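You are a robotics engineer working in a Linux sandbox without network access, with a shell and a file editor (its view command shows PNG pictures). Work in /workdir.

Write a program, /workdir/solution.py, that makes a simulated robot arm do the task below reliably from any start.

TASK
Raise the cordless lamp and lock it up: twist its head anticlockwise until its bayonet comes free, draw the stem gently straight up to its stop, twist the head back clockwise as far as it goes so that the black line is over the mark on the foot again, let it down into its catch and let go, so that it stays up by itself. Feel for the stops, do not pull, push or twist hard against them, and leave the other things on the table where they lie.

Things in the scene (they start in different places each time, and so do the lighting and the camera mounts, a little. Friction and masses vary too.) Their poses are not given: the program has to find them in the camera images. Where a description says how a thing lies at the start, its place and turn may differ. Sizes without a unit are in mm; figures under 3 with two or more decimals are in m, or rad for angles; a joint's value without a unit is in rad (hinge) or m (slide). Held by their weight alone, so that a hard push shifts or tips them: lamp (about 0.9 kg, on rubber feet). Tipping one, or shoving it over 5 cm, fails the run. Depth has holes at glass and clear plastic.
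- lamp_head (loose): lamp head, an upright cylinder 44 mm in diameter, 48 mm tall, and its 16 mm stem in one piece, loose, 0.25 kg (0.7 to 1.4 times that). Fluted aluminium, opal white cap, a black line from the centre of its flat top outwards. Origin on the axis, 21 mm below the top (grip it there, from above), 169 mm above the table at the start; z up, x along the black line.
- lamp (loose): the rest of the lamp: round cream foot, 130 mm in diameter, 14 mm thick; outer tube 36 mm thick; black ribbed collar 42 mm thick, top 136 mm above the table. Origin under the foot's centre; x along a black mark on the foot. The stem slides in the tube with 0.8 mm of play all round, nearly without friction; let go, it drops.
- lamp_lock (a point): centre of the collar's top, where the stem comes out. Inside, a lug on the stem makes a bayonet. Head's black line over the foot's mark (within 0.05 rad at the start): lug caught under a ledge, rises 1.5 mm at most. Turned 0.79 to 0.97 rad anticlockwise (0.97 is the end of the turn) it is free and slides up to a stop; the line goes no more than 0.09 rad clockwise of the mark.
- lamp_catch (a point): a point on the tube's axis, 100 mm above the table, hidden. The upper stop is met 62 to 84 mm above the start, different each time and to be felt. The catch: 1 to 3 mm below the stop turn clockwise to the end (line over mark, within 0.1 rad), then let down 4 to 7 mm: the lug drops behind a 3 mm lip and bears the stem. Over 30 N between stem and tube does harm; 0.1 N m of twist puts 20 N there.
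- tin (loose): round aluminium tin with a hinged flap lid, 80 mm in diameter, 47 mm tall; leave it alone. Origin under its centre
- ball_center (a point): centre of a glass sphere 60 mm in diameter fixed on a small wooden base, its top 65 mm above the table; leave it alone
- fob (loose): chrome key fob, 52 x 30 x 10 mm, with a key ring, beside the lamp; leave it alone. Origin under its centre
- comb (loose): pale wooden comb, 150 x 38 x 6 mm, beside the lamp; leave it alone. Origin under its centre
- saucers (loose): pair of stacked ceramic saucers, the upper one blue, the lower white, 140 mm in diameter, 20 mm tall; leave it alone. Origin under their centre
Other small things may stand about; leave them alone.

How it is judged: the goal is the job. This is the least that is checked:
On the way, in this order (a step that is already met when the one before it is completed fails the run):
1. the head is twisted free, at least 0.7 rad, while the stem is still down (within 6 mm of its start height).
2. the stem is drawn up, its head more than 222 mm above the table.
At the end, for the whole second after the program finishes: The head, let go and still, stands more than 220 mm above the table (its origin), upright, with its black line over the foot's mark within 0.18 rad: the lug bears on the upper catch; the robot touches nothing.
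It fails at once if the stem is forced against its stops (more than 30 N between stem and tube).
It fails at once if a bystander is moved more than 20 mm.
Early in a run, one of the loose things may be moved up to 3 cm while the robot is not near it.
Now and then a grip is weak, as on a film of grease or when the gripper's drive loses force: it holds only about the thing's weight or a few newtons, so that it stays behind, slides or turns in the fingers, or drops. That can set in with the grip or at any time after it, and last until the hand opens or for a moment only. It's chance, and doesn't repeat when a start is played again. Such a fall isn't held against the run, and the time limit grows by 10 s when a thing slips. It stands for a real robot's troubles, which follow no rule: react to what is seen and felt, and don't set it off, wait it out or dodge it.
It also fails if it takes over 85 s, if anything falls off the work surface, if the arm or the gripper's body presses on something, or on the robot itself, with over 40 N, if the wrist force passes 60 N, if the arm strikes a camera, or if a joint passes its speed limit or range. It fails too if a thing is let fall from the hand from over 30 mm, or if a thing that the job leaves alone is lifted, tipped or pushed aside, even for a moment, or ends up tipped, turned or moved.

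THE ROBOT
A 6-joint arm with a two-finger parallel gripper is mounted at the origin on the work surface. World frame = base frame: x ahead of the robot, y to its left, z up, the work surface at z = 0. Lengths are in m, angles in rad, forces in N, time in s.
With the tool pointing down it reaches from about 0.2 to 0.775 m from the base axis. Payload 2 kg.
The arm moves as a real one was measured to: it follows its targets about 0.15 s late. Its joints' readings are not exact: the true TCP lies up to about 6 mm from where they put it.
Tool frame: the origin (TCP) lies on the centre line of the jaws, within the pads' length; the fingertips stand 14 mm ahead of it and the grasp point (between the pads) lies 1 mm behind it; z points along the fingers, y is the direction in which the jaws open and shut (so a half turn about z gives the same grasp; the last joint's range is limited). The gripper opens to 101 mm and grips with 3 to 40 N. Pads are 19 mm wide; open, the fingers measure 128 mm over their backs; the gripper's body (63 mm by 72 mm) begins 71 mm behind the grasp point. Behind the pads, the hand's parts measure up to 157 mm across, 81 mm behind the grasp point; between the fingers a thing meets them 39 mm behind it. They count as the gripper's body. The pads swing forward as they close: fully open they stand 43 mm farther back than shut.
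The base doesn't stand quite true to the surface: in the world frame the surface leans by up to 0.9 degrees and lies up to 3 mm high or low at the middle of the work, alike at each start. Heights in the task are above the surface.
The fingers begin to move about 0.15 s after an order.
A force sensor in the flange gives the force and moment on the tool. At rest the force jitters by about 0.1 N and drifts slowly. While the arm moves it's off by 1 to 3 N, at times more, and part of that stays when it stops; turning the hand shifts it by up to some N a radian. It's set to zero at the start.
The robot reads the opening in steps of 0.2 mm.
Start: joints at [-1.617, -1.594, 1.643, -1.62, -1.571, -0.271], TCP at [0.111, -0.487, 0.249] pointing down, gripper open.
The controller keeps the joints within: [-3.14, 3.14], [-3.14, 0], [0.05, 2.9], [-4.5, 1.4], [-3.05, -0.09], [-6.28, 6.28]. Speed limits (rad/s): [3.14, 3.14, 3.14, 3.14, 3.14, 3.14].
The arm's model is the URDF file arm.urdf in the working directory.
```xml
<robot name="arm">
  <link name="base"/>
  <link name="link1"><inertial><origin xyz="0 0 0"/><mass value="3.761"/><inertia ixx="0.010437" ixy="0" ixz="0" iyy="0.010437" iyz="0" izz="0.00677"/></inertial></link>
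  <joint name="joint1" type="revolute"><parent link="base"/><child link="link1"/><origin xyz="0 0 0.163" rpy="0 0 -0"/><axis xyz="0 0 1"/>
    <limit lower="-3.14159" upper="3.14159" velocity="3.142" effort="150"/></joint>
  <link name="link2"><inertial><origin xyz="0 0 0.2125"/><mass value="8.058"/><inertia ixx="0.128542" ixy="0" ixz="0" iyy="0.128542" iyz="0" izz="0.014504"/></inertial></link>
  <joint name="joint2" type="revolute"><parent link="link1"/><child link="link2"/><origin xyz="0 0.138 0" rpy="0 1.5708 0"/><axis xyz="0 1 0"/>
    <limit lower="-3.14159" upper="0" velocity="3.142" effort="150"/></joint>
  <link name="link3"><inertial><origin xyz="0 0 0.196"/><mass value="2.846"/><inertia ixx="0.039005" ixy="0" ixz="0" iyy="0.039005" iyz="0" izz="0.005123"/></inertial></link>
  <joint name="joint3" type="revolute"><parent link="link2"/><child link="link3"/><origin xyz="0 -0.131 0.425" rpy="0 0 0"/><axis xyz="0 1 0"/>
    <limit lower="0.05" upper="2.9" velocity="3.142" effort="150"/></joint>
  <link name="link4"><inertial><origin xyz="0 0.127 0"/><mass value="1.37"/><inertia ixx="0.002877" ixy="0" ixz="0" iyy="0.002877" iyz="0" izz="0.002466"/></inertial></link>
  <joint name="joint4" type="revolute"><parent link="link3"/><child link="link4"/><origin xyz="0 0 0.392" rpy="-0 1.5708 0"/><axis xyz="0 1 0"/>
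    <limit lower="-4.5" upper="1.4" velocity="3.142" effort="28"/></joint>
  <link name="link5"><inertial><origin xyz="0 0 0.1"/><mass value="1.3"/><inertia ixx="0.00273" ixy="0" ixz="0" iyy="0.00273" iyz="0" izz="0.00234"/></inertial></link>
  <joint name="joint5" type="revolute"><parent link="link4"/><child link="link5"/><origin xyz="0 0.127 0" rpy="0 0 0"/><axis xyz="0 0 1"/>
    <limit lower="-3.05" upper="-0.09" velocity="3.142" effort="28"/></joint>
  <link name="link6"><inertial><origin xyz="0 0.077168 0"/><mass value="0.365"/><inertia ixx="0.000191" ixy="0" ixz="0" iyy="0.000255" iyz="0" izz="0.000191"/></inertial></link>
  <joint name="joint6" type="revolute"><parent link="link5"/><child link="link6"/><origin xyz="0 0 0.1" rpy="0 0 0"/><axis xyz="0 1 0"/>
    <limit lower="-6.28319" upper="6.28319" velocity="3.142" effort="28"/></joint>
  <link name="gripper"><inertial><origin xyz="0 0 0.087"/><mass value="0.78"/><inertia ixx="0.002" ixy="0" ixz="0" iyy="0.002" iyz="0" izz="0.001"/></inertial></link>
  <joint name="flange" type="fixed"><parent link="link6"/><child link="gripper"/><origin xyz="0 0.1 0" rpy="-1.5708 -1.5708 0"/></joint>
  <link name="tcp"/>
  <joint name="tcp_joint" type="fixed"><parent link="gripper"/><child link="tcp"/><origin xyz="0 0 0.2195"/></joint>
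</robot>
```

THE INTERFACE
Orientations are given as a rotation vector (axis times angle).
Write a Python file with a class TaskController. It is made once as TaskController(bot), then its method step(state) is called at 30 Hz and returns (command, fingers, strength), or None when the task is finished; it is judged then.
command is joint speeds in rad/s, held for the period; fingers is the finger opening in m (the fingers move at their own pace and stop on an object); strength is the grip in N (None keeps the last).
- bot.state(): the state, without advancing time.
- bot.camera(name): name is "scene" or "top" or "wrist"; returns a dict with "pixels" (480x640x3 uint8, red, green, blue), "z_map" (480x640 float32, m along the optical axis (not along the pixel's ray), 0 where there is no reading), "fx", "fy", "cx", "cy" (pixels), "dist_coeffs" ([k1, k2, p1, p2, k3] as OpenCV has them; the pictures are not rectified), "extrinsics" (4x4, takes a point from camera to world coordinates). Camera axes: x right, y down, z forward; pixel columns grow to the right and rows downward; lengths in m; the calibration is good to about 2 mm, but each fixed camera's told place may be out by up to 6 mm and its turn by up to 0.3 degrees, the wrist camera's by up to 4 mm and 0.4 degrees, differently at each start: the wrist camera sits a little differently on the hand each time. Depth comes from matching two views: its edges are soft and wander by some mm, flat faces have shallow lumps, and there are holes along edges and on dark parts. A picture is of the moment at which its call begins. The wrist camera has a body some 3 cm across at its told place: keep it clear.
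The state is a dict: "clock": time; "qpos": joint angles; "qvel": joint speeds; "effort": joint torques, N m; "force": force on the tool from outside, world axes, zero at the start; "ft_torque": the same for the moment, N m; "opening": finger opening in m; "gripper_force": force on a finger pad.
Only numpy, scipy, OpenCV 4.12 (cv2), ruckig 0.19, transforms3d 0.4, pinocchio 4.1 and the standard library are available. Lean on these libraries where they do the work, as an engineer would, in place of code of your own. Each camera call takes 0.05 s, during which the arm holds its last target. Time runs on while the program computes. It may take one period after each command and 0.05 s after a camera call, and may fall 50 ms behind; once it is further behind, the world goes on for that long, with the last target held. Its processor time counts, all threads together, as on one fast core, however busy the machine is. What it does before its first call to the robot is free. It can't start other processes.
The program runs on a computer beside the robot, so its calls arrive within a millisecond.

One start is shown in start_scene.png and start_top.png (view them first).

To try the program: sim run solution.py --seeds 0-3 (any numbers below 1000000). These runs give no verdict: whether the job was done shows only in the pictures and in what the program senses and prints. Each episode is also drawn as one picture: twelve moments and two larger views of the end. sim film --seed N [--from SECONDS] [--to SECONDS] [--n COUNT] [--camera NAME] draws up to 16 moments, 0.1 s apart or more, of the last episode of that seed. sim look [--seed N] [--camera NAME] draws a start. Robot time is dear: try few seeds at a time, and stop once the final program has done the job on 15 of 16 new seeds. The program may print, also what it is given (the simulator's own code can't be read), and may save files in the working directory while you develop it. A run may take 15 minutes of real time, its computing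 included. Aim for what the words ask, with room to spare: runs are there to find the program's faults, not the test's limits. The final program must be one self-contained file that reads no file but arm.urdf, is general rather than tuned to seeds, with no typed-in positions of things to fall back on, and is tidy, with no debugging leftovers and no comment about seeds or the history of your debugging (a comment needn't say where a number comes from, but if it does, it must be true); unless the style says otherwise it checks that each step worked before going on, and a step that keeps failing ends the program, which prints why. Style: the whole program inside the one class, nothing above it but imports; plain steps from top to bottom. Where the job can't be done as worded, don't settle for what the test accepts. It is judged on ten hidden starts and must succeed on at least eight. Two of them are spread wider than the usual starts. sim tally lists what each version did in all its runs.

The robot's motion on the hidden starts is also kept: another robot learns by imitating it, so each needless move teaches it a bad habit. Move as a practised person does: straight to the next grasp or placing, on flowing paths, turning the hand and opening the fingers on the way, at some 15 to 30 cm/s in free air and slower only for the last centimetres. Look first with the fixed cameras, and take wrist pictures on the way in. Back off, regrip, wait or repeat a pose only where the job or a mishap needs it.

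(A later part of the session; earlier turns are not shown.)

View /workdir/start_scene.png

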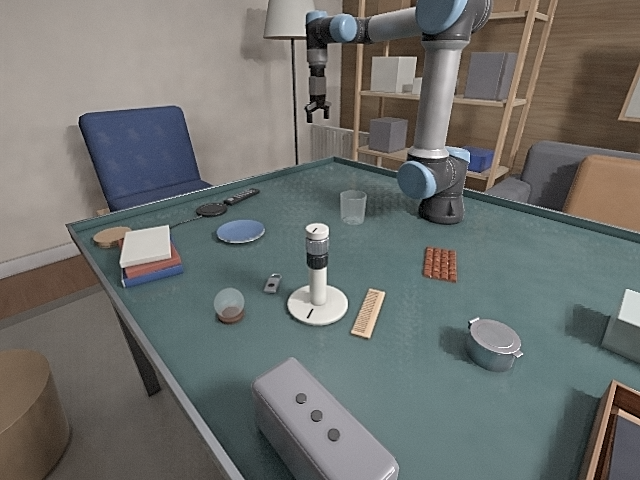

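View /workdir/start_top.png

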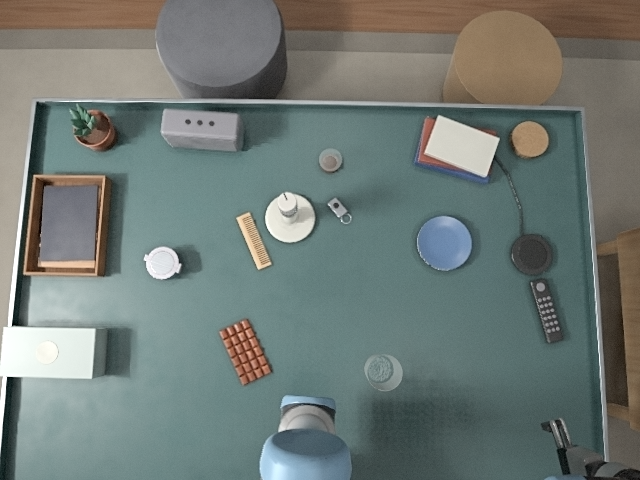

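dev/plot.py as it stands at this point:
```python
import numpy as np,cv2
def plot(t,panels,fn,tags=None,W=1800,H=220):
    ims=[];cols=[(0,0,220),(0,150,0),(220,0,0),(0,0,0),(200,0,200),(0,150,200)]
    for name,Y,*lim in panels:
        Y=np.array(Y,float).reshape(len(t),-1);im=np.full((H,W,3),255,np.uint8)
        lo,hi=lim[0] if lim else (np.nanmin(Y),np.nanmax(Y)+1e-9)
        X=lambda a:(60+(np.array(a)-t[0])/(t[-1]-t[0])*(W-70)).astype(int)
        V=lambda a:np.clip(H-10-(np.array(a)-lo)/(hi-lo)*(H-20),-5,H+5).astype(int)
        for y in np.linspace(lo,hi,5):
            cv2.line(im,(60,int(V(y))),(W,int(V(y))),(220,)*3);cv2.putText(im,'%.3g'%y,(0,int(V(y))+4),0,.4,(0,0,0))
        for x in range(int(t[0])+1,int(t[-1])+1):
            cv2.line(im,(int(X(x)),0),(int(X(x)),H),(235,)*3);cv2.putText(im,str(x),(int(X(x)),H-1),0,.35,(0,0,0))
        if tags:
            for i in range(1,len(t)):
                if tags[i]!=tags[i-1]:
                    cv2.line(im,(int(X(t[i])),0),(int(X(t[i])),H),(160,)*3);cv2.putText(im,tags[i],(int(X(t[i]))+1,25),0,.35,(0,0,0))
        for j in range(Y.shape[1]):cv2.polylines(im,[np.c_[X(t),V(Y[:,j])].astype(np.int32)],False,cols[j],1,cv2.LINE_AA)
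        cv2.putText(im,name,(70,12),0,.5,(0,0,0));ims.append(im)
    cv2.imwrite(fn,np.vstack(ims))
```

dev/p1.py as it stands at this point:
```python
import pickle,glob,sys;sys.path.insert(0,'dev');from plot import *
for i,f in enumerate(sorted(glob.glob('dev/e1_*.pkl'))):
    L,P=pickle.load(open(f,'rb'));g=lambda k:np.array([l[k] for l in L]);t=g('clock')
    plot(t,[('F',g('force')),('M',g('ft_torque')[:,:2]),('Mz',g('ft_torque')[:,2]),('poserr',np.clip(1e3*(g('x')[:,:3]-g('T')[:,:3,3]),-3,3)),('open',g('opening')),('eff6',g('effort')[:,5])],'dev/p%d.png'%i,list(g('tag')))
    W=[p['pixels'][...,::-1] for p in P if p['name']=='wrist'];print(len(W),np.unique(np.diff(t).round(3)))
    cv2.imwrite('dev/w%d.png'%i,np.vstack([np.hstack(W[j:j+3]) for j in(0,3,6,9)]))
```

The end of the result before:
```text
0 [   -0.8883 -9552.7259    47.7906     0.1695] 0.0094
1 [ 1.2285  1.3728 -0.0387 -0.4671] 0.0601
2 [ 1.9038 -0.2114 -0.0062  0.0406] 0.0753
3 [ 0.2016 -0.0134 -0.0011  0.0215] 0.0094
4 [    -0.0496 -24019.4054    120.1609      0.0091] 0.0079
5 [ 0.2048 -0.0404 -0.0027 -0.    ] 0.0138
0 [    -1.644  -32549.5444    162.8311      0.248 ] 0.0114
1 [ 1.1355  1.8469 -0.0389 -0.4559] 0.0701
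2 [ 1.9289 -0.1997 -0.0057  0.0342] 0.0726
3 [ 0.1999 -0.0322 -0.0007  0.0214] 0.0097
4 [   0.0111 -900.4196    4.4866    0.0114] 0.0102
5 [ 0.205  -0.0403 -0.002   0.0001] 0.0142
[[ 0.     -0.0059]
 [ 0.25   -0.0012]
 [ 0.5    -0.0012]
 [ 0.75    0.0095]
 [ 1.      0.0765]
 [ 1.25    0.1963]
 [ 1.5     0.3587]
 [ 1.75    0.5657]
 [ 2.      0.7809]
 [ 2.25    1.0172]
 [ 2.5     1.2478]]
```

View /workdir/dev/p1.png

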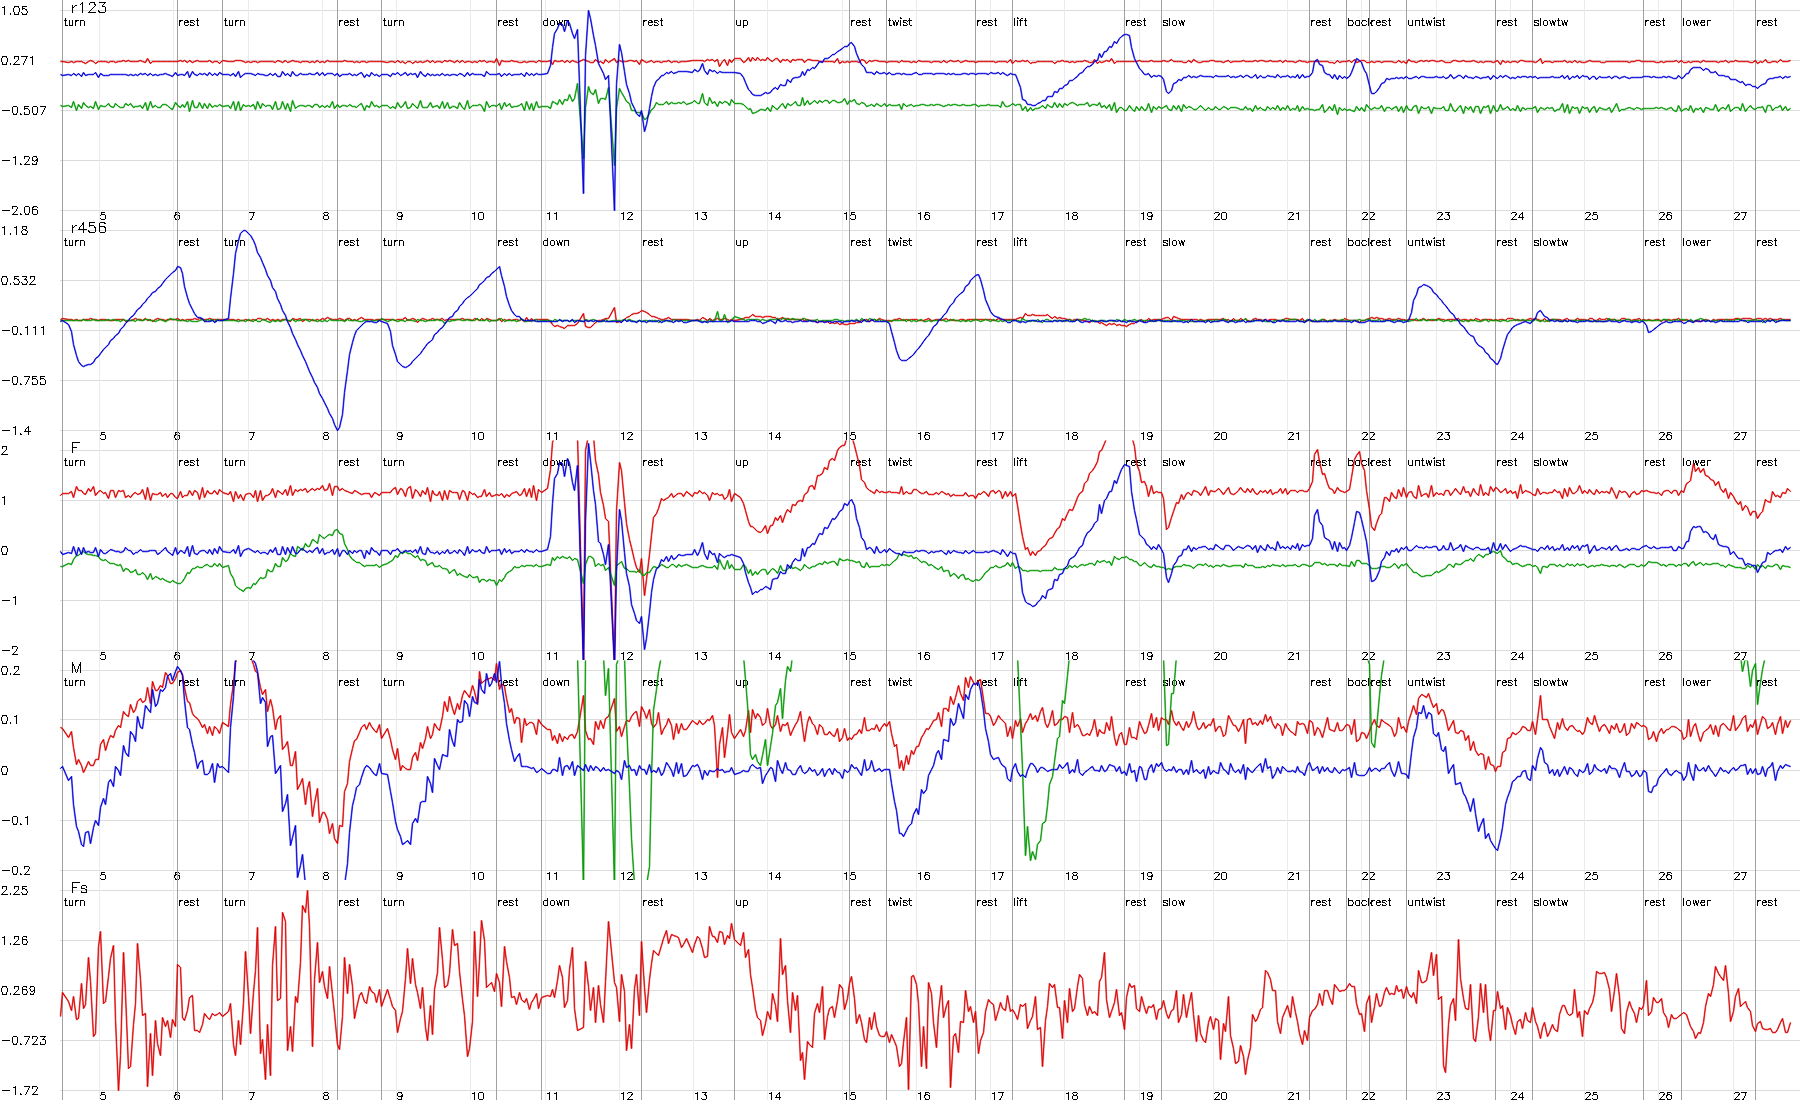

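```bash
cd /workdir; cat > solution.py <<'E'
"""Raise the cordless lamp and lock it in its upper catch."""
from collections import deque

import cv2
import numpy as np
import pinocchio as pin
import ruckig
from scipy.spatial.transform import Rotation


class TaskController:
    """The job is the generator `job`; each of its yields is one control period.

    Poses are (x, y, z, yaw) in the table frame, whose z is the surface's normal
    and so the lamp's axis. The hand always points straight down that axis.
    """

    DT = 1 / 30

    # The lamp.
    TOP_HEIGHT = 0.190          # head's top above the table, stem down
    FOOT_HEIGHT = 0.014
    HEAD_WIDTH = 0.044
    LINE_START = 0.001          # from the axis to the black line's inner end
    FREE_TURN = 0.88            # middle of the turn in which the stem can rise
    END_TURN = -0.09            # clockwise end of the turn
    STOP_LOWEST, STOP_HIGHEST = 0.062, 0.084
    LEAST_WEIGHT = 1.7

    # The robot.
    FINGER_SIDE = 0.0106        # tool x of the fingers' faces towards the wrist camera
    ROTOR_INERTIA = np.array([2.0, 2.0, 2.0, 0.2, 0.2, 0.2])
    GRIP_DEPTH = 0.026          # TCP below the head's top: pads centred on the head's origin
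    OPEN, SHUT = 0.072, 0.034
    STRENGTH = 6.0
    TRIES = 4

    def __init__(self, bot):
        self.bot = bot
        self.model = pin.buildModelFromUrdf("arm.urdf")
        self.model.armature = self.ROTOR_INERTIA
        self.data = self.model.createData()
        self.tcp = self.model.getFrameId("tcp")
        self.planner = ruckig.Ruckig(4, self.DT)
        self.plan = ruckig.InputParameter(4)
        self.planned = ruckig.OutputParameter(4)
        self.arrived = True
        self.table = np.eye(4)              # table frame to world
        self.camera_shift = np.zeros(3)     # wrist camera's mounting error, tool frame
        self.history = deque(maxlen=3)
        self.wrenches = deque([np.zeros(6)], maxlen=6)
        self.tare = np.zeros(6)
        self.give = np.zeros(3)             # how far the hand has yielded to the stem
        self.fingers = self.OPEN
        self.stop = None                    # rise at which the upper stop was felt
        self.script = self.job()

    def step(self, state):
        self.state = state
        self.feel()
        try:
            next(self.script)
        except StopIteration:
            return None
        except RuntimeError as reason:
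            print(f"Giving up: {reason}")
            return None
        return self.joint_speeds(), self.fingers, self.STRENGTH

    # ------------------------------------------------------------------ the job

    def job(self):
        self.survey()
        yield from self.reach()
        for _ in range(self.TRIES):
            seated = ((yield from self.grip())
                      and (yield from self.twist_free())
                      and (yield from self.draw_up())
                      and (yield from self.twist_back())
                      and (yield from self.let_down()))
            if not seated:
                yield from self.set_down()
            yield from self.let_go()
            if self.is_locked():
                yield from self.move(self.pose() + [0, 0, 0.07, 0], speed=0.15)
                print(f"Locked, {1000 * self.rise:.0f} mm up, line {self.turn:+.2f} rad from the mark.")
                return
        raise RuntimeError(f"the lamp is not locked up after {self.TRIES} grips")

    def survey(self):
        """Find the table and the lamp from above, and the wrist camera's place on the hand."""
        picture = self.bot.camera("top")
        self.table = self.find_table(picture)
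        camera = np.linalg.inv(self.table) @ picture["extrinsics"]
        self.head = self.find_head(picture, camera)
        self.mark = self.rough_line(picture, camera, self.head)
        self.camera_shift = self.find_camera_shift(self.bot.camera("wrist"))
        self.joints = np.array(self.state["qpos"])
        self.plan.current_position = self.hand(self.joints)

    def reach(self):
        """Fly over the lamp, turned so that the wrist camera sees the foot's mark."""
        start = self.pose()
        turn = self.wrap(self.mark - self.FREE_TURN / 2 - start[3])
        yaw = start[3] + turn - np.clip(turn, -0.3, 0.3)
        self.aim([*self.head[:2], max(start[2], self.head[2] + 0.05), yaw], speed=0.25, together=True)
        while self.distance_aside() > 0.05:
            yield
        for _ in range(self.TRIES):
            if self.look(search=0.07):
                break
            yield from self.wait(0.2)
        else:
            raise RuntimeError("the wrist camera does not find the lamp's head")
        self.aim([*self.head[:2], *self.plan.target_position[2:]], speed=0.25)
        while self.distance_aside() > 0.02:
            yield
        self.floor = None

    def grip(self):
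        """Come down around the head, centring on the way, and close the fingers on it."""
        yaw = self.plan.target_position[3]
        self.aim([*self.head - [0, 0, self.GRIP_DEPTH], yaw], speed=0.15, climb=0.12)
        while self.pose()[2] > self.head[2] - 0.008:
            yield
        self.must_look()
        yield from self.move([*self.head - [0, 0, self.GRIP_DEPTH], yaw], speed=0.08)
        self.fingers = self.SHUT
        yield from self.wait(0.3)
        self.tare = np.mean(list(self.wrenches)[-2:], axis=0)
        yield from self.wait(0.5)
        self.must_look()
        return True

    # ------------------------------------------------------------------ moving

    def pose(self):
        return np.array(self.plan.current_position)

    def distance_aside(self):
        return np.linalg.norm((self.pose() - self.plan.target_position)[:2])

    def aim(self, goal, speed=0.05, climb=None, spin=1.2, end_speed=(0, 0, 0, 0), together=False):
        """Steer smoothly from the present motion towards a goal pose."""
        self.plan.target_position = list(goal)
        self.plan.target_velocity = list(end_speed)
        self.plan.max_velocity = [speed, speed, climb or speed, spin]
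        self.plan.max_acceleration = [0.6, 0.6, 0.4, 4.0]
        self.plan.max_jerk = [4.0, 4.0, 3.0, 30.0]
        self.plan.synchronization = ruckig.Synchronization.Phase if together else ruckig.Synchronization.No
        self.arrived = False

    def move(self, goal, **limits):
        self.aim(goal, **limits)
        while not self.arrived:
            yield

    def wait(self, seconds):
        for _ in range(round(seconds / self.DT)):
            yield

    def joint_speeds(self):
        """Advance the plan by a period and return the joint speeds that follow it."""
        if not self.arrived:
            self.arrived = self.planner.update(self.plan, self.planned) == ruckig.Result.Finished
            self.planned.pass_to_input(self.plan)
        pose = self.pose()
        position = self.table[:3, :3] @ (pose[:3] + self.give) + self.table[:3, 3]
        attitude = self.table[:3, :3] @ Rotation.from_euler("xz", [np.pi, pose[3]]).as_matrix()
        joints = self.joints.copy()
        for _ in range(2):
            tool = self.tool(joints)
            error = np.r_[position - tool[:3, 3], pin.log3(attitude @ tool[:3, :3].T)]
            joints += np.linalg.solve(self.jacobian(joints), error)
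        speeds = (joints - self.joints) / self.DT
        speeds /= max(1.0, np.abs(speeds).max() / 2.5)
        self.joints = self.joints + speeds * self.DT
        return speeds

    def tool(self, joints):
        pin.framesForwardKinematics(self.model, self.data, joints)
        return self.data.oMf[self.tcp].homogeneous.copy()

    def jacobian(self, joints):
        return pin.computeFrameJacobian(self.model, self.data, joints, self.tcp, pin.LOCAL_WORLD_ALIGNED)

    def hand(self, joints=None):
        """The hand's pose at the given joint angles, or else at the measured ones."""
        tool = np.linalg.inv(self.table) @ self.tool(self.state["qpos"] if joints is None else joints)
        return np.r_[tool[:3, 3], np.arctan2(tool[1, 0], tool[0, 0])]

    @staticmethod
    def wrap(angle):
        return (angle + np.pi) % (2 * np.pi) - np.pi

    # ------------------------------------------------------------------ feeling

    def feel(self):
        """Work out the load on the hand from the joint torques.

        In motion this is much steadier than the flange sensor's force.
        """
        self.history.append(self.state)
        if len(self.history) < 3:
            return
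        steps = np.diff([s["clock"] for s in self.history])
        speeds = np.diff([s["qpos"] for s in self.history], axis=0) / steps[:, None]
        middle = self.history[1]
        needed = pin.rnea(self.model, self.data, middle["qpos"], speeds.mean(axis=0),
                          (speeds[1] - speeds[0]) / steps.mean())
        self.wrenches.append(np.linalg.solve(self.jacobian(middle["qpos"]).T, needed - middle["effort"]))

    # ------------------------------------------------------------------ seeing

    @staticmethod
    def lens(picture):
        matrix = np.array([[picture["fx"], 0, picture["cx"]], [0, picture["fy"], picture["cy"]], [0, 0, 1]])
        return matrix, np.asarray(picture["dist_coeffs"], float)

    def cloud(self, picture, camera, stride):
        """The depth readings as points in the frame in which `camera` is given."""
        depth = picture["z_map"][::stride, ::stride]
        rows, columns = np.nonzero(depth)
        pixels = stride * np.c_[columns, rows].astype(np.float32)
        rays = cv2.undistortPoints(pixels[:, None], *self.lens(picture))[:, 0]
        points = np.c_[rays, np.ones(len(rays))] * depth[rows, columns, None]
        return points @ camera[:3, :3].T + camera[:3, 3]

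    def find_table(self, picture):
        points = self.cloud(picture, picture["extrinsics"], 6)
        points = points[(points[:, 0] > 0.1) & (np.linalg.norm(points[:, :2], axis=1) < 0.8)]
        terms = np.c_[points[:, :2], np.ones(len(points))]
        plane = np.zeros(3)
        for band in (0.02, 0.008, 0.004, 0.003):
            near = np.abs(terms @ plane - points[:, 2]) < band
            plane = np.linalg.lstsq(terms[near], points[near, 2], rcond=None)[0]
        table = np.eye(4)
        table[:3, :3] = Rotation.from_rotvec([plane[1], -plane[0], 0]).as_matrix()
        table[2, 3] = plane[2]
        return table

    def find_head(self, picture, camera):
        """Centre of the head's top: a small disc at its height that stands alone over a foot."""
        points = self.cloud(picture, camera, 2)
        reach = np.linalg.norm(points[:, :2], axis=1)
        level = points[(np.abs(points[:, 2] - self.TOP_HEIGHT) < 0.015) & (reach > 0.18) & (reach < 0.85)]
        found = []
        while len(level):
            near = np.linalg.norm(level[:, :2] - level[0, :2], axis=1) < 0.06
            disc, level = level[near], level[~near]
            centre = np.median(disc, axis=0)
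            radius = np.linalg.norm(points[:, :2] - centre[:2], axis=1)
            ring = points[(radius > 0.035) & (radius < 0.06), 2]
            if len(disc) >= 15 and len(ring) and np.mean(ring > 0.1) < 0.1:
                found.append((np.mean(np.abs(ring - self.FOOT_HEIGHT) < 0.008), *centre))
        if not found:
            raise RuntimeError("the top camera does not find the lamp")
        return np.array(max(found)[1:])

    def find_camera_shift(self, picture):
        """How far the wrist camera's told place is out, from where it sees the wide-open fingers."""
        points = self.cloud(picture, np.linalg.inv(self.tool(self.state["qpos"])) @ picture["extrinsics"], 2)
        points = points[(points[:, 2] > -0.052) & (points[:, 2] < -0.036)]
        faces = []
        for side in (-1, 1):
            finger = points[np.abs(side * points[:, 1] - self.state["opening"] / 2 - 0.004) < 0.012]
            pad = finger[np.abs(finger[:, 0]) < 0.005, 1]
            behind = side * (finger[:, 1] - np.median(pad))
            flank = finger[(behind > 0.003) & (behind < 0.008), 0]
            if len(flank) < 5:
                raise RuntimeError("the wrist camera does not see the fingers")
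            faces.append([np.median(flank), np.median(pad), 0])
        return np.mean(faces, axis=0) - [self.FINGER_SIDE, 0, 0]

    def darkness(self, picture, camera, centre, half, cell):
        """Look straight down on a level square about `centre` for narrow dark strokes.

        Returns each cell's offset from the centre and how much darker it is than its ground.
        """
        ticks = np.arange(-half, half + cell / 2, cell)
        offsets = np.dstack(np.meshgrid(ticks, ticks))
        points = np.dstack([offsets, np.zeros(offsets.shape[:2])]) + centre
        seen = ((points - camera[:3, 3]) @ camera[:3, :3]).reshape(-1, 3)
        pixels = cv2.projectPoints(seen, np.zeros(3), np.zeros(3), *self.lens(picture))[0]
        grey = cv2.remap(cv2.cvtColor(picture["pixels"], cv2.COLOR_RGB2GRAY).astype(np.float32),
                         pixels.reshape(offsets.shape).astype(np.float32), None, cv2.INTER_LINEAR)
        size = 2 * round(0.004 / cell) + 1
        ground = cv2.morphologyEx(grey, cv2.MORPH_CLOSE, cv2.getStructuringElement(cv2.MORPH_ELLIPSE, (size, size)))
        return offsets, 1 - grey / np.maximum(ground, 1)

    def rough_line(self, picture, camera, head):
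        """Direction of the black line from afar, where it is only a few pixels long."""
        offsets, dark = self.darkness(picture, camera, head, 0.025, 0.001)
        weight = dark ** 2 * (np.linalg.norm(offsets, axis=2) < 0.017)
        x, y = np.einsum("ij,ijk->k", weight, offsets)
        return np.arctan2(y, x)

    @staticmethod
    def strokes(offsets, dark, inside, shortest):
        """The straight bars among the dark cells: their inner ends and outward directions."""
        cell = offsets[0, 1, 0] - offsets[0, 0, 0]
        level = max(0.15, np.percentile(dark[inside], 99) / 2)
        count, labels = cv2.connectedComponents(((dark > level) & inside).astype(np.uint8))
        bars = []
        for label in np.nonzero(np.bincount(labels.ravel())[1:] * cell ** 2 > 0.002 * shortest)[0] + 1:
            cells = offsets[labels == label]
            middle = cells.mean(axis=0)
            spread, axes = np.linalg.eigh(np.cov(cells.T, aweights=dark[labels == label] - level))
            width, length = np.sqrt(12 * spread)
            if length > shortest and width < 0.006:
                along = axes[:, 1] * np.sign(axes[:, 1] @ middle)
                length = np.sqrt(12) * np.std(cells @ along)
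                bars.append((middle - along * length / 2, np.arctan2(along[1], along[0])))
        return bars

    def look(self, search=0.018):
        """Measure the head's top and its line with the wrist camera; False if they are not seen."""
        self.state = self.bot.state()
        picture = self.bot.camera("wrist")
        tool = np.linalg.inv(self.table) @ self.tool(self.state["qpos"])
        camera = np.linalg.inv(self.table) @ picture["extrinsics"]
        camera[:3, 3] -= tool[:3, :3] @ self.camera_shift
        points = self.cloud(picture, camera, 4)
        points = points[(np.linalg.norm(points[:, :2] - self.head[:2], axis=1) < search + 0.01) & (points[:, 2] > 0.17)]
        local = (points - tool[:3, 3]) @ tool[:3, :3]
        between = (np.abs(local[:, 1]) < self.state["opening"] / 2 - 0.003) & (local[:, 2] > -0.038)
        points = points[between | (local[:, 2] > 0.02)]
        if len(points) < 60:
            return False
        top = points[np.abs(points[:, 2] - np.percentile(points[:, 2], 80)) < 0.002]
        centre = np.r_[top[:, :2].mean(axis=0), np.median(top[:, 2])]
        for _ in range(2):
            offsets, dark = self.darkness(picture, camera, centre, 0.024, 0.0004)
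            bars = self.strokes(offsets, dark, np.linalg.norm(offsets, axis=2) < 0.018, 0.010)
            if len(bars) != 1:
                return False
            end, line = bars[0]
            centre[:2] += end - self.LINE_START * np.array([np.cos(line), np.sin(line)])
        self.head, self.line = centre, line
        self.seen = picture, camera
        return True

    def find_mark(self):
        picture, camera = self.seen
        offsets, dark = self.darkness(picture, camera, [*self.head[:2], self.floor - self.TOP_HEIGHT + self.FOOT_HEIGHT], 0.066, 0.0008)
        radius = np.linalg.norm(offsets, axis=2)
        inside = (radius > 0.025) & (radius < 0.063) & (offsets @ [np.cos(self.mark), np.sin(self.mark)] > 0.9 * radius)
        return self.strokes(offsets, dark, inside, 0.02)
E
cat > dev/t1.py <<'E'
import sys,pickle,glob,time,numpy as np;sys.path.insert(0,'.')
from solution import TaskController as C
np.set_printoptions(precision=4,suppress=True)
class B:
    def camera(s,n):return s.p[n]
    def state(s):return s.st
b=B()
for f in sorted(glob.glob('dev/cap_*.pkl')):
    d=pickle.load(open(f,'rb'));b.p=d;c=C(b);c.state=d['state'];t=time.process_time();c.survey();print(c.head,c.mark,c.camera_shift,c.table[:3,2],time.process_time()-t)
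for f in sorted(glob.glob('dev/e1_*.pkl')):
    L,P=pickle.load(open(f,'rb'));b.p={'wrist':P[0],'top':P[1]};c=C(b);c.state=P[0]['st'];c.survey();print(c.head,c.mark)
    for i,p in enumerate(P[4:]):
        b.p={'wrist':p};b.st=p['st'];t=time.process_time();ok=c.look(.07 if i==0 else .018);t=time.process_time()-t
        if not ok:print('no');continue
        c.floor=c.head[2];c.mark=c.line;t2=time.process_time();m=c.find_mark()
        print(c.hand()[2:],c.head*1000,round(c.line,3),m,round(t,3),round(time.process_time()-t2,3))
    m=c.model
    L=L[125:];W=[]
    for l in L:c.state=l;c.feel();W.append(c.wrenches[-1])
    sys.path.insert(0,'dev');from plot import plot
    W=np.array(W)[3:];W-=W[20];plot(np.array([l['clock'] for l in L[3:]]),[('F',W[:,:3],(-1,1)),('M',W[:,3:5],(-.2,.2)),('Mz',W[:,5],(-.1,.1))],'dev/p0.png',[l['tag'] for l in L[3:]])
E
OMP_NUM_THREADS=1 python3 dev/t1.py
```

View /workdir/dev/p0.png

```text
[ 0.4528 -0.1482  0.1881] -0.6876280360466088 [-0.0029  0.0009  0.    ] [-0.0073  0.0048  1.    ] 0.03880578499999998
[ 0.5796 -0.1002  0.1885] -0.21034286657067608 [0.0004 0.0006 0.    ] [-0.0036  0.0088  1.    ] 0.03454133299999995
[0.4571 0.0172 0.189 ] -0.47980085536009276 [-0.0019  0.0018  0.    ] [-0.0039  0.0042  1.    ] 0.03017240099999996
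[0.593  0.0506 0.1877] 0.38564526134296334 [-0.0015 -0.0023  0.    ] [-0.0029  0.0009  1.    ] 0.031381132000000034
[0.4508 0.1884 0.188 ] -0.008122581192454705 [0.0027 0.0015 0.    ] [-0.0046  0.0051  1.    ] 0.032573951999999906
[0.6874 0.0931 0.1876] -0.2669002309555805 [0.0004 0.0004 0.    ] [-0.0025  0.0056  1.    ] 0.029454840999999954
[0.4551 0.0172 0.1891] -0.3973330292588524
[ 0.2328 -0.2086] [453.7125  17.0671 196.9261] -0.541 [(array([ 0.0249, -0.0148]), np.float64(-0.5721980769171058))] 0.02 0.018
[ 0.2312 -0.0861] [454.4277  16.5913 197.0024] -0.538 [(array([ 0.0242, -0.0144]), np.float64(-0.5648215801657736))] 0.015 0.013
[ 0.2299 -0.    ] [454.9549  16.2569 196.8832] -0.54 [(array([ 0.0245, -0.0146]), np.float64(-0.5664855741616591))] 0.015 0.011
[0.2299 1.5   ] [454.3788  16.1543 197.0037] -0.544 [(array([ 0.0237, -0.0164]), np.float64(-0.5584516497338935))] 0.015 0.011
[ 0.2299 -1.5   ] [455.3277  15.8651 196.8723] -0.535 [(array([ 0.0263, -0.0152]), np.float64(-0.5678610596067926))] 0.015 0.012
[ 0.2299 -0.    ] [454.9886  16.247  196.8697] -0.54 [(array([ 0.0243, -0.0145]), np.float64(-0.567651180202378))] 0.014 0.011
[0.2195 0.    ] [454.9336  16.3173 196.792 ] -0.544 [(array([ 0.0244, -0.0147]), np.float64(-0.5652351796202815))] 0.015 0.011
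[0.1923 0.    ] [454.9954  16.2159 196.7398] -0.543 [(array([ 0.0245, -0.0147]), np.float64(-0.5656025677043518))] 0.014 0.011
[0.1649 0.    ] [454.9289  16.0321 196.6772] -0.541 [(array([ 0.0246, -0.0147]), np.float64(-0.5653635380526744))] 0.014 0.01
[0.1649 0.    ] [454.8542  16.0784 196.7461] -0.54 [(array([ 0.0248, -0.0148]), np.float64(-0.5657490749291723))] 0.015 0.011
[0.5935 0.0505 0.1869] 0.39974519435492945
[ 0.2324 -0.2085] [601.7303  46.0783 195.7891] 0.547 [(array([0.0248, 0.014 ]), np.float64(0.5517865861957426))] 0.014 0.008
[ 0.2304 -0.0861] [602.3401  45.4125 195.8638] 0.55 [(array([0.0247, 0.0141]), np.float64(0.5549024125767208))] 0.014 0.007
[0.229 0.   ] [602.6748  44.824  196.1492] 0.546 [(array([0.0251, 0.0143]), np.float64(0.5518348799920767))] 0.015 0.008
[0.229 1.5  ] [602.637   44.5409 196.1868] 0.549 [(array([0.0247, 0.0132]), np.float64(0.5582634241277578))] 0.014 0.008
[ 0.229 -1.5  ] [602.9716  44.8747 196.2491] 0.543 [] 0.015 0.008
[ 0.229 -0.   ] [602.7029  44.882  196.1338] 0.545 [(array([0.0251, 0.0143]), np.float64(0.5524580359523029))] 0.015 0.008
[0.2186 0.    ] [602.6792  44.8567 196.0621] 0.546 [(array([0.025 , 0.0143]), np.float64(0.5519584451250952))] 0.014 0.008
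[0.1913 0.    ] [602.7524  44.7174 196.2022] 0.549 [(array([0.0247, 0.0141]), np.float64(0.5529300569872388))] 0.014 0.008
[0.164 0.   ] [602.8208  44.6851 196.2764] 0.547 [(array([0.0251, 0.0143]), np.float64(0.5529896274931654))] 0.014 0.008
[0.164 0.   ] [602.9226  45.1675 196.3182] 0.546 [(array([0.0251, 0.0138]), np.float64(0.5533775938000195))] 0.014 0.011
```

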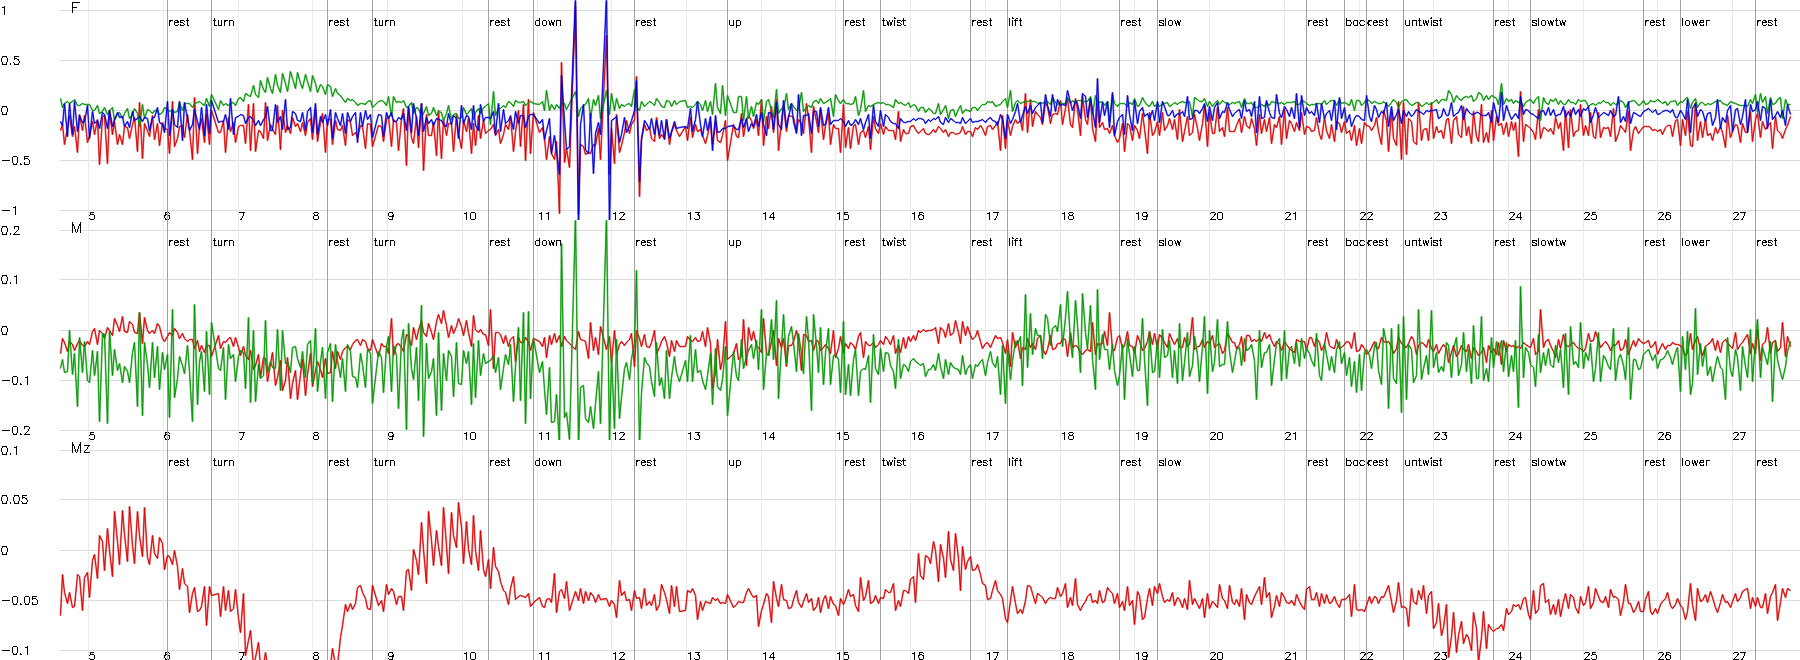

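```bash
cd /workdir; python3 - <<'E'
s=open('solution.py').read()
s=s.replace("LINE_START = 0.001 ","LINE_START = 0.002 ")
a=s.index("        self.floor = None\n");b=s.index("    # ------------------------------------------------------------------ moving")
s=s[:a]+'''        self.floor = self.head[2]

    def grip(self):
        """Come down around the head, centring on the way, and close the fingers on it."""
        yaw = self.plan.target_position[3]
        self.aim([*self.head - [0, 0, self.GRIP_DEPTH], yaw], speed=0.15, climb=0.12)
        while self.pose()[2] > self.head[2] - 0.008:
            yield
        yield from self.find_again()
        self.give[:] = 0
        yield from self.move([*self.head - [0, 0, self.GRIP_DEPTH], yaw], speed=0.08)
        self.fingers = self.SHUT
        yield from self.wait(0.3)
        self.tare = np.mean(list(self.wrenches)[-3:], axis=0)
        for _ in self.wait(0.7):
            if self.state["gripper_force"] > 0.7 * self.STRENGTH:
                break
            yield
        yield from self.wait(0.1)
        if abs(self.state["opening"] - self.HEAD_WIDTH) > 0.003 or not self.look():
            return self.mishap("the fingers did not close on the head")
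        self.find_mark()
        self.hold = self.in_hand()
        return True

    def twist_free(self):
        """Turn anticlockwise to where the lug is clear of its ledge."""
        if self.rise() > 0.01:
            return True
        goal = self.pose() + [0, 0, 0, self.FREE_TURN - self.turn()]
        if (yield from self.feel_along(goal, lambda: self.twist_jump() < -0.04, spin=1.0)):
            return self.mishap("the head resists the anticlockwise turn")
        return self.held_fast()

    def draw_up(self):
        """Lift briskly to just under the lowest place for the stop, then creep up to it."""
        creep = 0.007
        bottom = self.pose() - [0, 0, self.rise(), 0]
        clear = self.hand()[2] + 0.003
        brisk = (self.stop or self.STOP_LOWEST) - 0.003
        loads = []

        def dropped():
            return self.hand()[2] > clear and self.load(3)[2] > -0.6 * self.LEAST_WEIGHT

        def snagged():
            loads.append(-self.load()[2])
            return dropped() or self.load(2)[2] < -5.5

        if brisk - self.rise() > 0.004:
            if (yield from self.feel_along(bottom + [0, 0, brisk, 0], snagged, speed=0.08, end_speed=[0, 0, creep, 0])):
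                return self.mishap("the head does not come up with the hand")
            self.weight = np.median(loads[len(loads) // 2:])
        felt = yield from self.feel_along(bottom + [0, 0, self.STOP_HIGHEST + 0.004, 0],
                                          lambda: dropped() or self.load()[2] < -self.weight - 0.8, speed=creep)
        if not felt or dropped():
            return self.mishap("the head was lost before the upper stop")
        touch = self.hand(self.history[1]["qpos"])[2]
        yield from self.feel_along([*bottom[:2], touch - 0.002, bottom[3]], speed=0.03)
        if not self.held_fast():
            return False
        self.stop = touch + self.hold[0] - self.floor
        return True

    def twist_back(self):
        """Turn clockwise until the line is over the mark, then creep on to the end of the turn."""
        creep = 0.05
        over_mark = self.pose() - [0, 0, 0, self.turn()]
        if (yield from self.feel_along(over_mark + [0, 0, 0, self.END_TURN + 0.04], lambda: self.twist_jump() > 0.04,
                                       spin=1.0, end_speed=[0, 0, 0, -creep])):
            return self.mishap("the head resists the clockwise turn")
        for _ in self.wait(0.2):
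            yield from self.feel_along(self.pose() - [0, 0, 0, creep * self.DT], spin=creep, end_speed=[0, 0, 0, -creep])
        idle = np.mean(list(self.twists)[-4:])
        felt = yield from self.feel_along(over_mark + [0, 0, 0, self.END_TURN - 0.05],
                                          lambda: self.twists[-1] > idle + 0.025, spin=creep)
        end = self.hand()[3]
        yield from self.feel_along([*over_mark[:3], over_mark[3] + self.wrap(end + 0.04 - over_mark[3])])
        if not self.held_fast():
            return False
        return felt or self.mishap("the end of the clockwise turn was not felt")

    def let_down(self):
        """Lower until the catch takes the head's weight."""
        goal = self.pose() - [0, 0, 0.011, 0]
        if not (yield from self.feel_along(goal, lambda: self.load()[2] > -0.6 * self.weight, speed=0.006)):
            return self.mishap("the catch does not bear the stem")
        yield from self.ease_off()
        return True

    def set_down(self):
        """After a mishap, lower the head until something other than the hand bears it."""
        yield from self.wait(0.3)

    def let_go(self):
        self.fingers = self.OPEN
        for _ in self.wait(1.5):
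            if self.state["opening"] > self.OPEN - 0.004:
                return
            yield
        raise RuntimeError("the fingers do not open")

    def is_locked(self):
        self.look()
        self.find_mark()
        print(self.stop, self.rise(), self.turn())
        return self.stop is not None and 0.0055 < self.stop - self.rise() < 0.011 and abs(self.turn()) < 0.13

    def find_again(self):
        for _ in range(self.TRIES):
            if self.look():
                return
            yield from self.wait(0.2)
        raise RuntimeError("the wrist camera does not find the lamp's head")

    def rise(self):
        return self.head[2] - self.floor

    def turn(self):
        return self.wrap(self.line - self.mark)

    def in_hand(self):
        hand = self.hand()
        return np.array([self.head[2] - hand[2], self.line - hand[3]])

    def held_fast(self):
        if not self.look():
            return self.mishap("the head is not seen in the hand")
        slid, turned = self.in_hand() - self.hold
        print("slid %.2f turned %.3f" % (slid * 1000, self.wrap(turned)), self.rise(), self.turn())
        if abs(slid) > 0.002 or abs(self.wrap(turned)) > 0.04:
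            return self.mishap("the head has slipped in the fingers")
        return True

    def mishap(self, what):
        print(f"At {self.state['clock']:.1f} s {what}.")
        return False

    def ease_off(self):
        pose = self.pose()
        pose[2] = self.hand(self.history[1]["qpos"])[2]
        yield from self.move(pose)

    def feel_along(self, goal, felt=lambda: False, **limits):
        """Move with the head in hand, yielding sideways to the tube; True as soon as `felt` is."""
        self.aim(goal, **limits)
        while not self.arrived:
            aside = self.load(3)[:2]
            self.give[:2] += 0.001 * self.DT * np.clip(aside - np.clip(aside, -0.3, 0.3), -3, 3)
            yield
            if felt():
                return True
        return False

    def load(self, samples=1):
        return np.mean(list(self.wrenches)[-samples:], axis=0) - self.tare

    def twist_jump(self):
        return self.twists[-1] - np.mean(list(self.twists)[:3])

'''+s[b:]
s=s.replace("        self.history.append(self.state)\n","        self.history.append(self.state)\n        self.twists.append(self.state['ft_torque'][2])\n")
s=s.replace("        self.tare = np.zeros(6)\n","        self.twists = deque(maxlen=6)\n        self.tare = np.zeros(6)\n")
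s=s.replace("self.rise:","self.rise():").replace("self.turn:","self.turn():")
s=s.replace("        return self.strokes(offsets, dark, inside, 0.02)\n","        self.mark = self.strokes(offsets, dark, inside, 0.02)[0][1]\n")
s=s.replace("        self.floor = self.head[2]\n","        self.floor, self.mark = self.head[2], self.line\n")
s=s.replace("TRIES = 4","TRIES = 1")
open('solution.py','w').write(s)
E
cat > dev/wrap.py <<'E'

import pickle as _p, time as _t
_Base = TaskController
class TaskController(_Base):
    def __init__(s, bot):
        s.L=[];s.P=[]
        class B:
            def state(_): return bot.state()
            def camera(_,n):
                st=bot.state();c=bot.camera(n);s.P.append(dict(c,st=st,name=n));return c
        super().__init__(B());s.fn='/workdir/dev/log/%d.pkl'%(_t.time()*1e6);s.fh=open(s.fn,'wb');print(s.fn)
    def step(s,state):
        r=super().step(state)
        g=getattr(s.script,'gi_yieldfrom',None)
        _p.dump(dict(state,tag=g.__name__ if g else '',load=s.load(),give=s.give.copy(),pose=s.pose(),hand=s.hand(state['qpos']),pics=s.P),s.fh);s.fh.flush();s.P.clear()
        return r
E
mkdir -p dev/log
cat > dev/go.sh <<'E'
cd /workdir; cat solution.py dev/wrap.py $2 > dev/logged.py; sim run dev/logged.py --seeds $1
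E
cat > dev/p3.py <<'E'
import pickle,glob,sys;sys.path.insert(0,'dev');from plot import *
def load(f):
    L=[];h=open(f,'rb')
    while 1:
        try:L.append(pickle.load(h))
        except EOFError:return L
if __name__=='__main__':
  for i,f in enumerate(sys.argv[1:]):
    L=load(f);L=[l for l in L if l['tag']!='reach'];g=lambda k:np.array([l[k] for l in L]);t=g('clock');p=g('hand')
    plot(t,[('F',g('load')[:,:3],(-10,6)),('Mxy',g('load')[:,3:5],(-.4,.4)),('Mz',g('ft_torque')[:,2]),('z',p[:,2]),('yaw',p[:,3]),('give',g('give')*1e3),('grip',np.c_[g('gripper_force'),np.clip(g('opening')*1e3-40,0,10)])],'dev/p%d.png'%i,list(g('tag')),H=190)
E
sh dev/go.sh 0-1; python3 dev/p3.py $(ls dev/log/*|tail -2)
```

View /workdir/dev/p0.png

```text
seed 0: ran (3.82 s)
  peaks (forces smoothed over 0.04 s; joint_speed as a share of its limit): {'wrist_N': 1.52, 'joint_speed': 0.27}
  printed:
    /workdir/dev/log/1799225294603370.pkl
    Giving up: the wrist camera does not find the lamp's head
seed 1: ran (16.32 s)
  peaks (forces smoothed over 0.04 s; joint_speed as a share of its limit): {'wrist_N': 9.38, 'joint_speed': 0.32}
  printed:
    /workdir/dev/log/1799225294603444.pkl
    slid -0.02 turned -0.002 0.0002802098570463263 0.8606449833914018
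    slid -0.12 turned -0.000 0.0735730754257668 0.8799035150363013
    slid -0.09 turned 0.003 0.07274924211678696 -0.10550685032640761
    At 13.2 s the end of the clockwise turn was not felt.
    0.07507331151917557 0.06712618381212893 -0.033502719842012585
    Locked, 67 mm up, line -0.03 rad from the mark.
seed 0 drawn, picture: /workdir/pics/film_10_0.png
seed 1 drawn, picture: /workdir/pics/film_10_1.png
2 run
/workdir/dev/plot.py:7: RuntimeWarning: invalid value encountered in divide
  X=lambda a:(60+(np.array(a)-t[0])/(t[-1]-t[0])*(W-70)).astype(int)
/workdir/dev/plot.py:7: RuntimeWarning: invalid value encountered in cast
  X=lambda a:(60+(np.array(a)-t[0])/(t[-1]-t[0])*(W-70)).astype(int)
```

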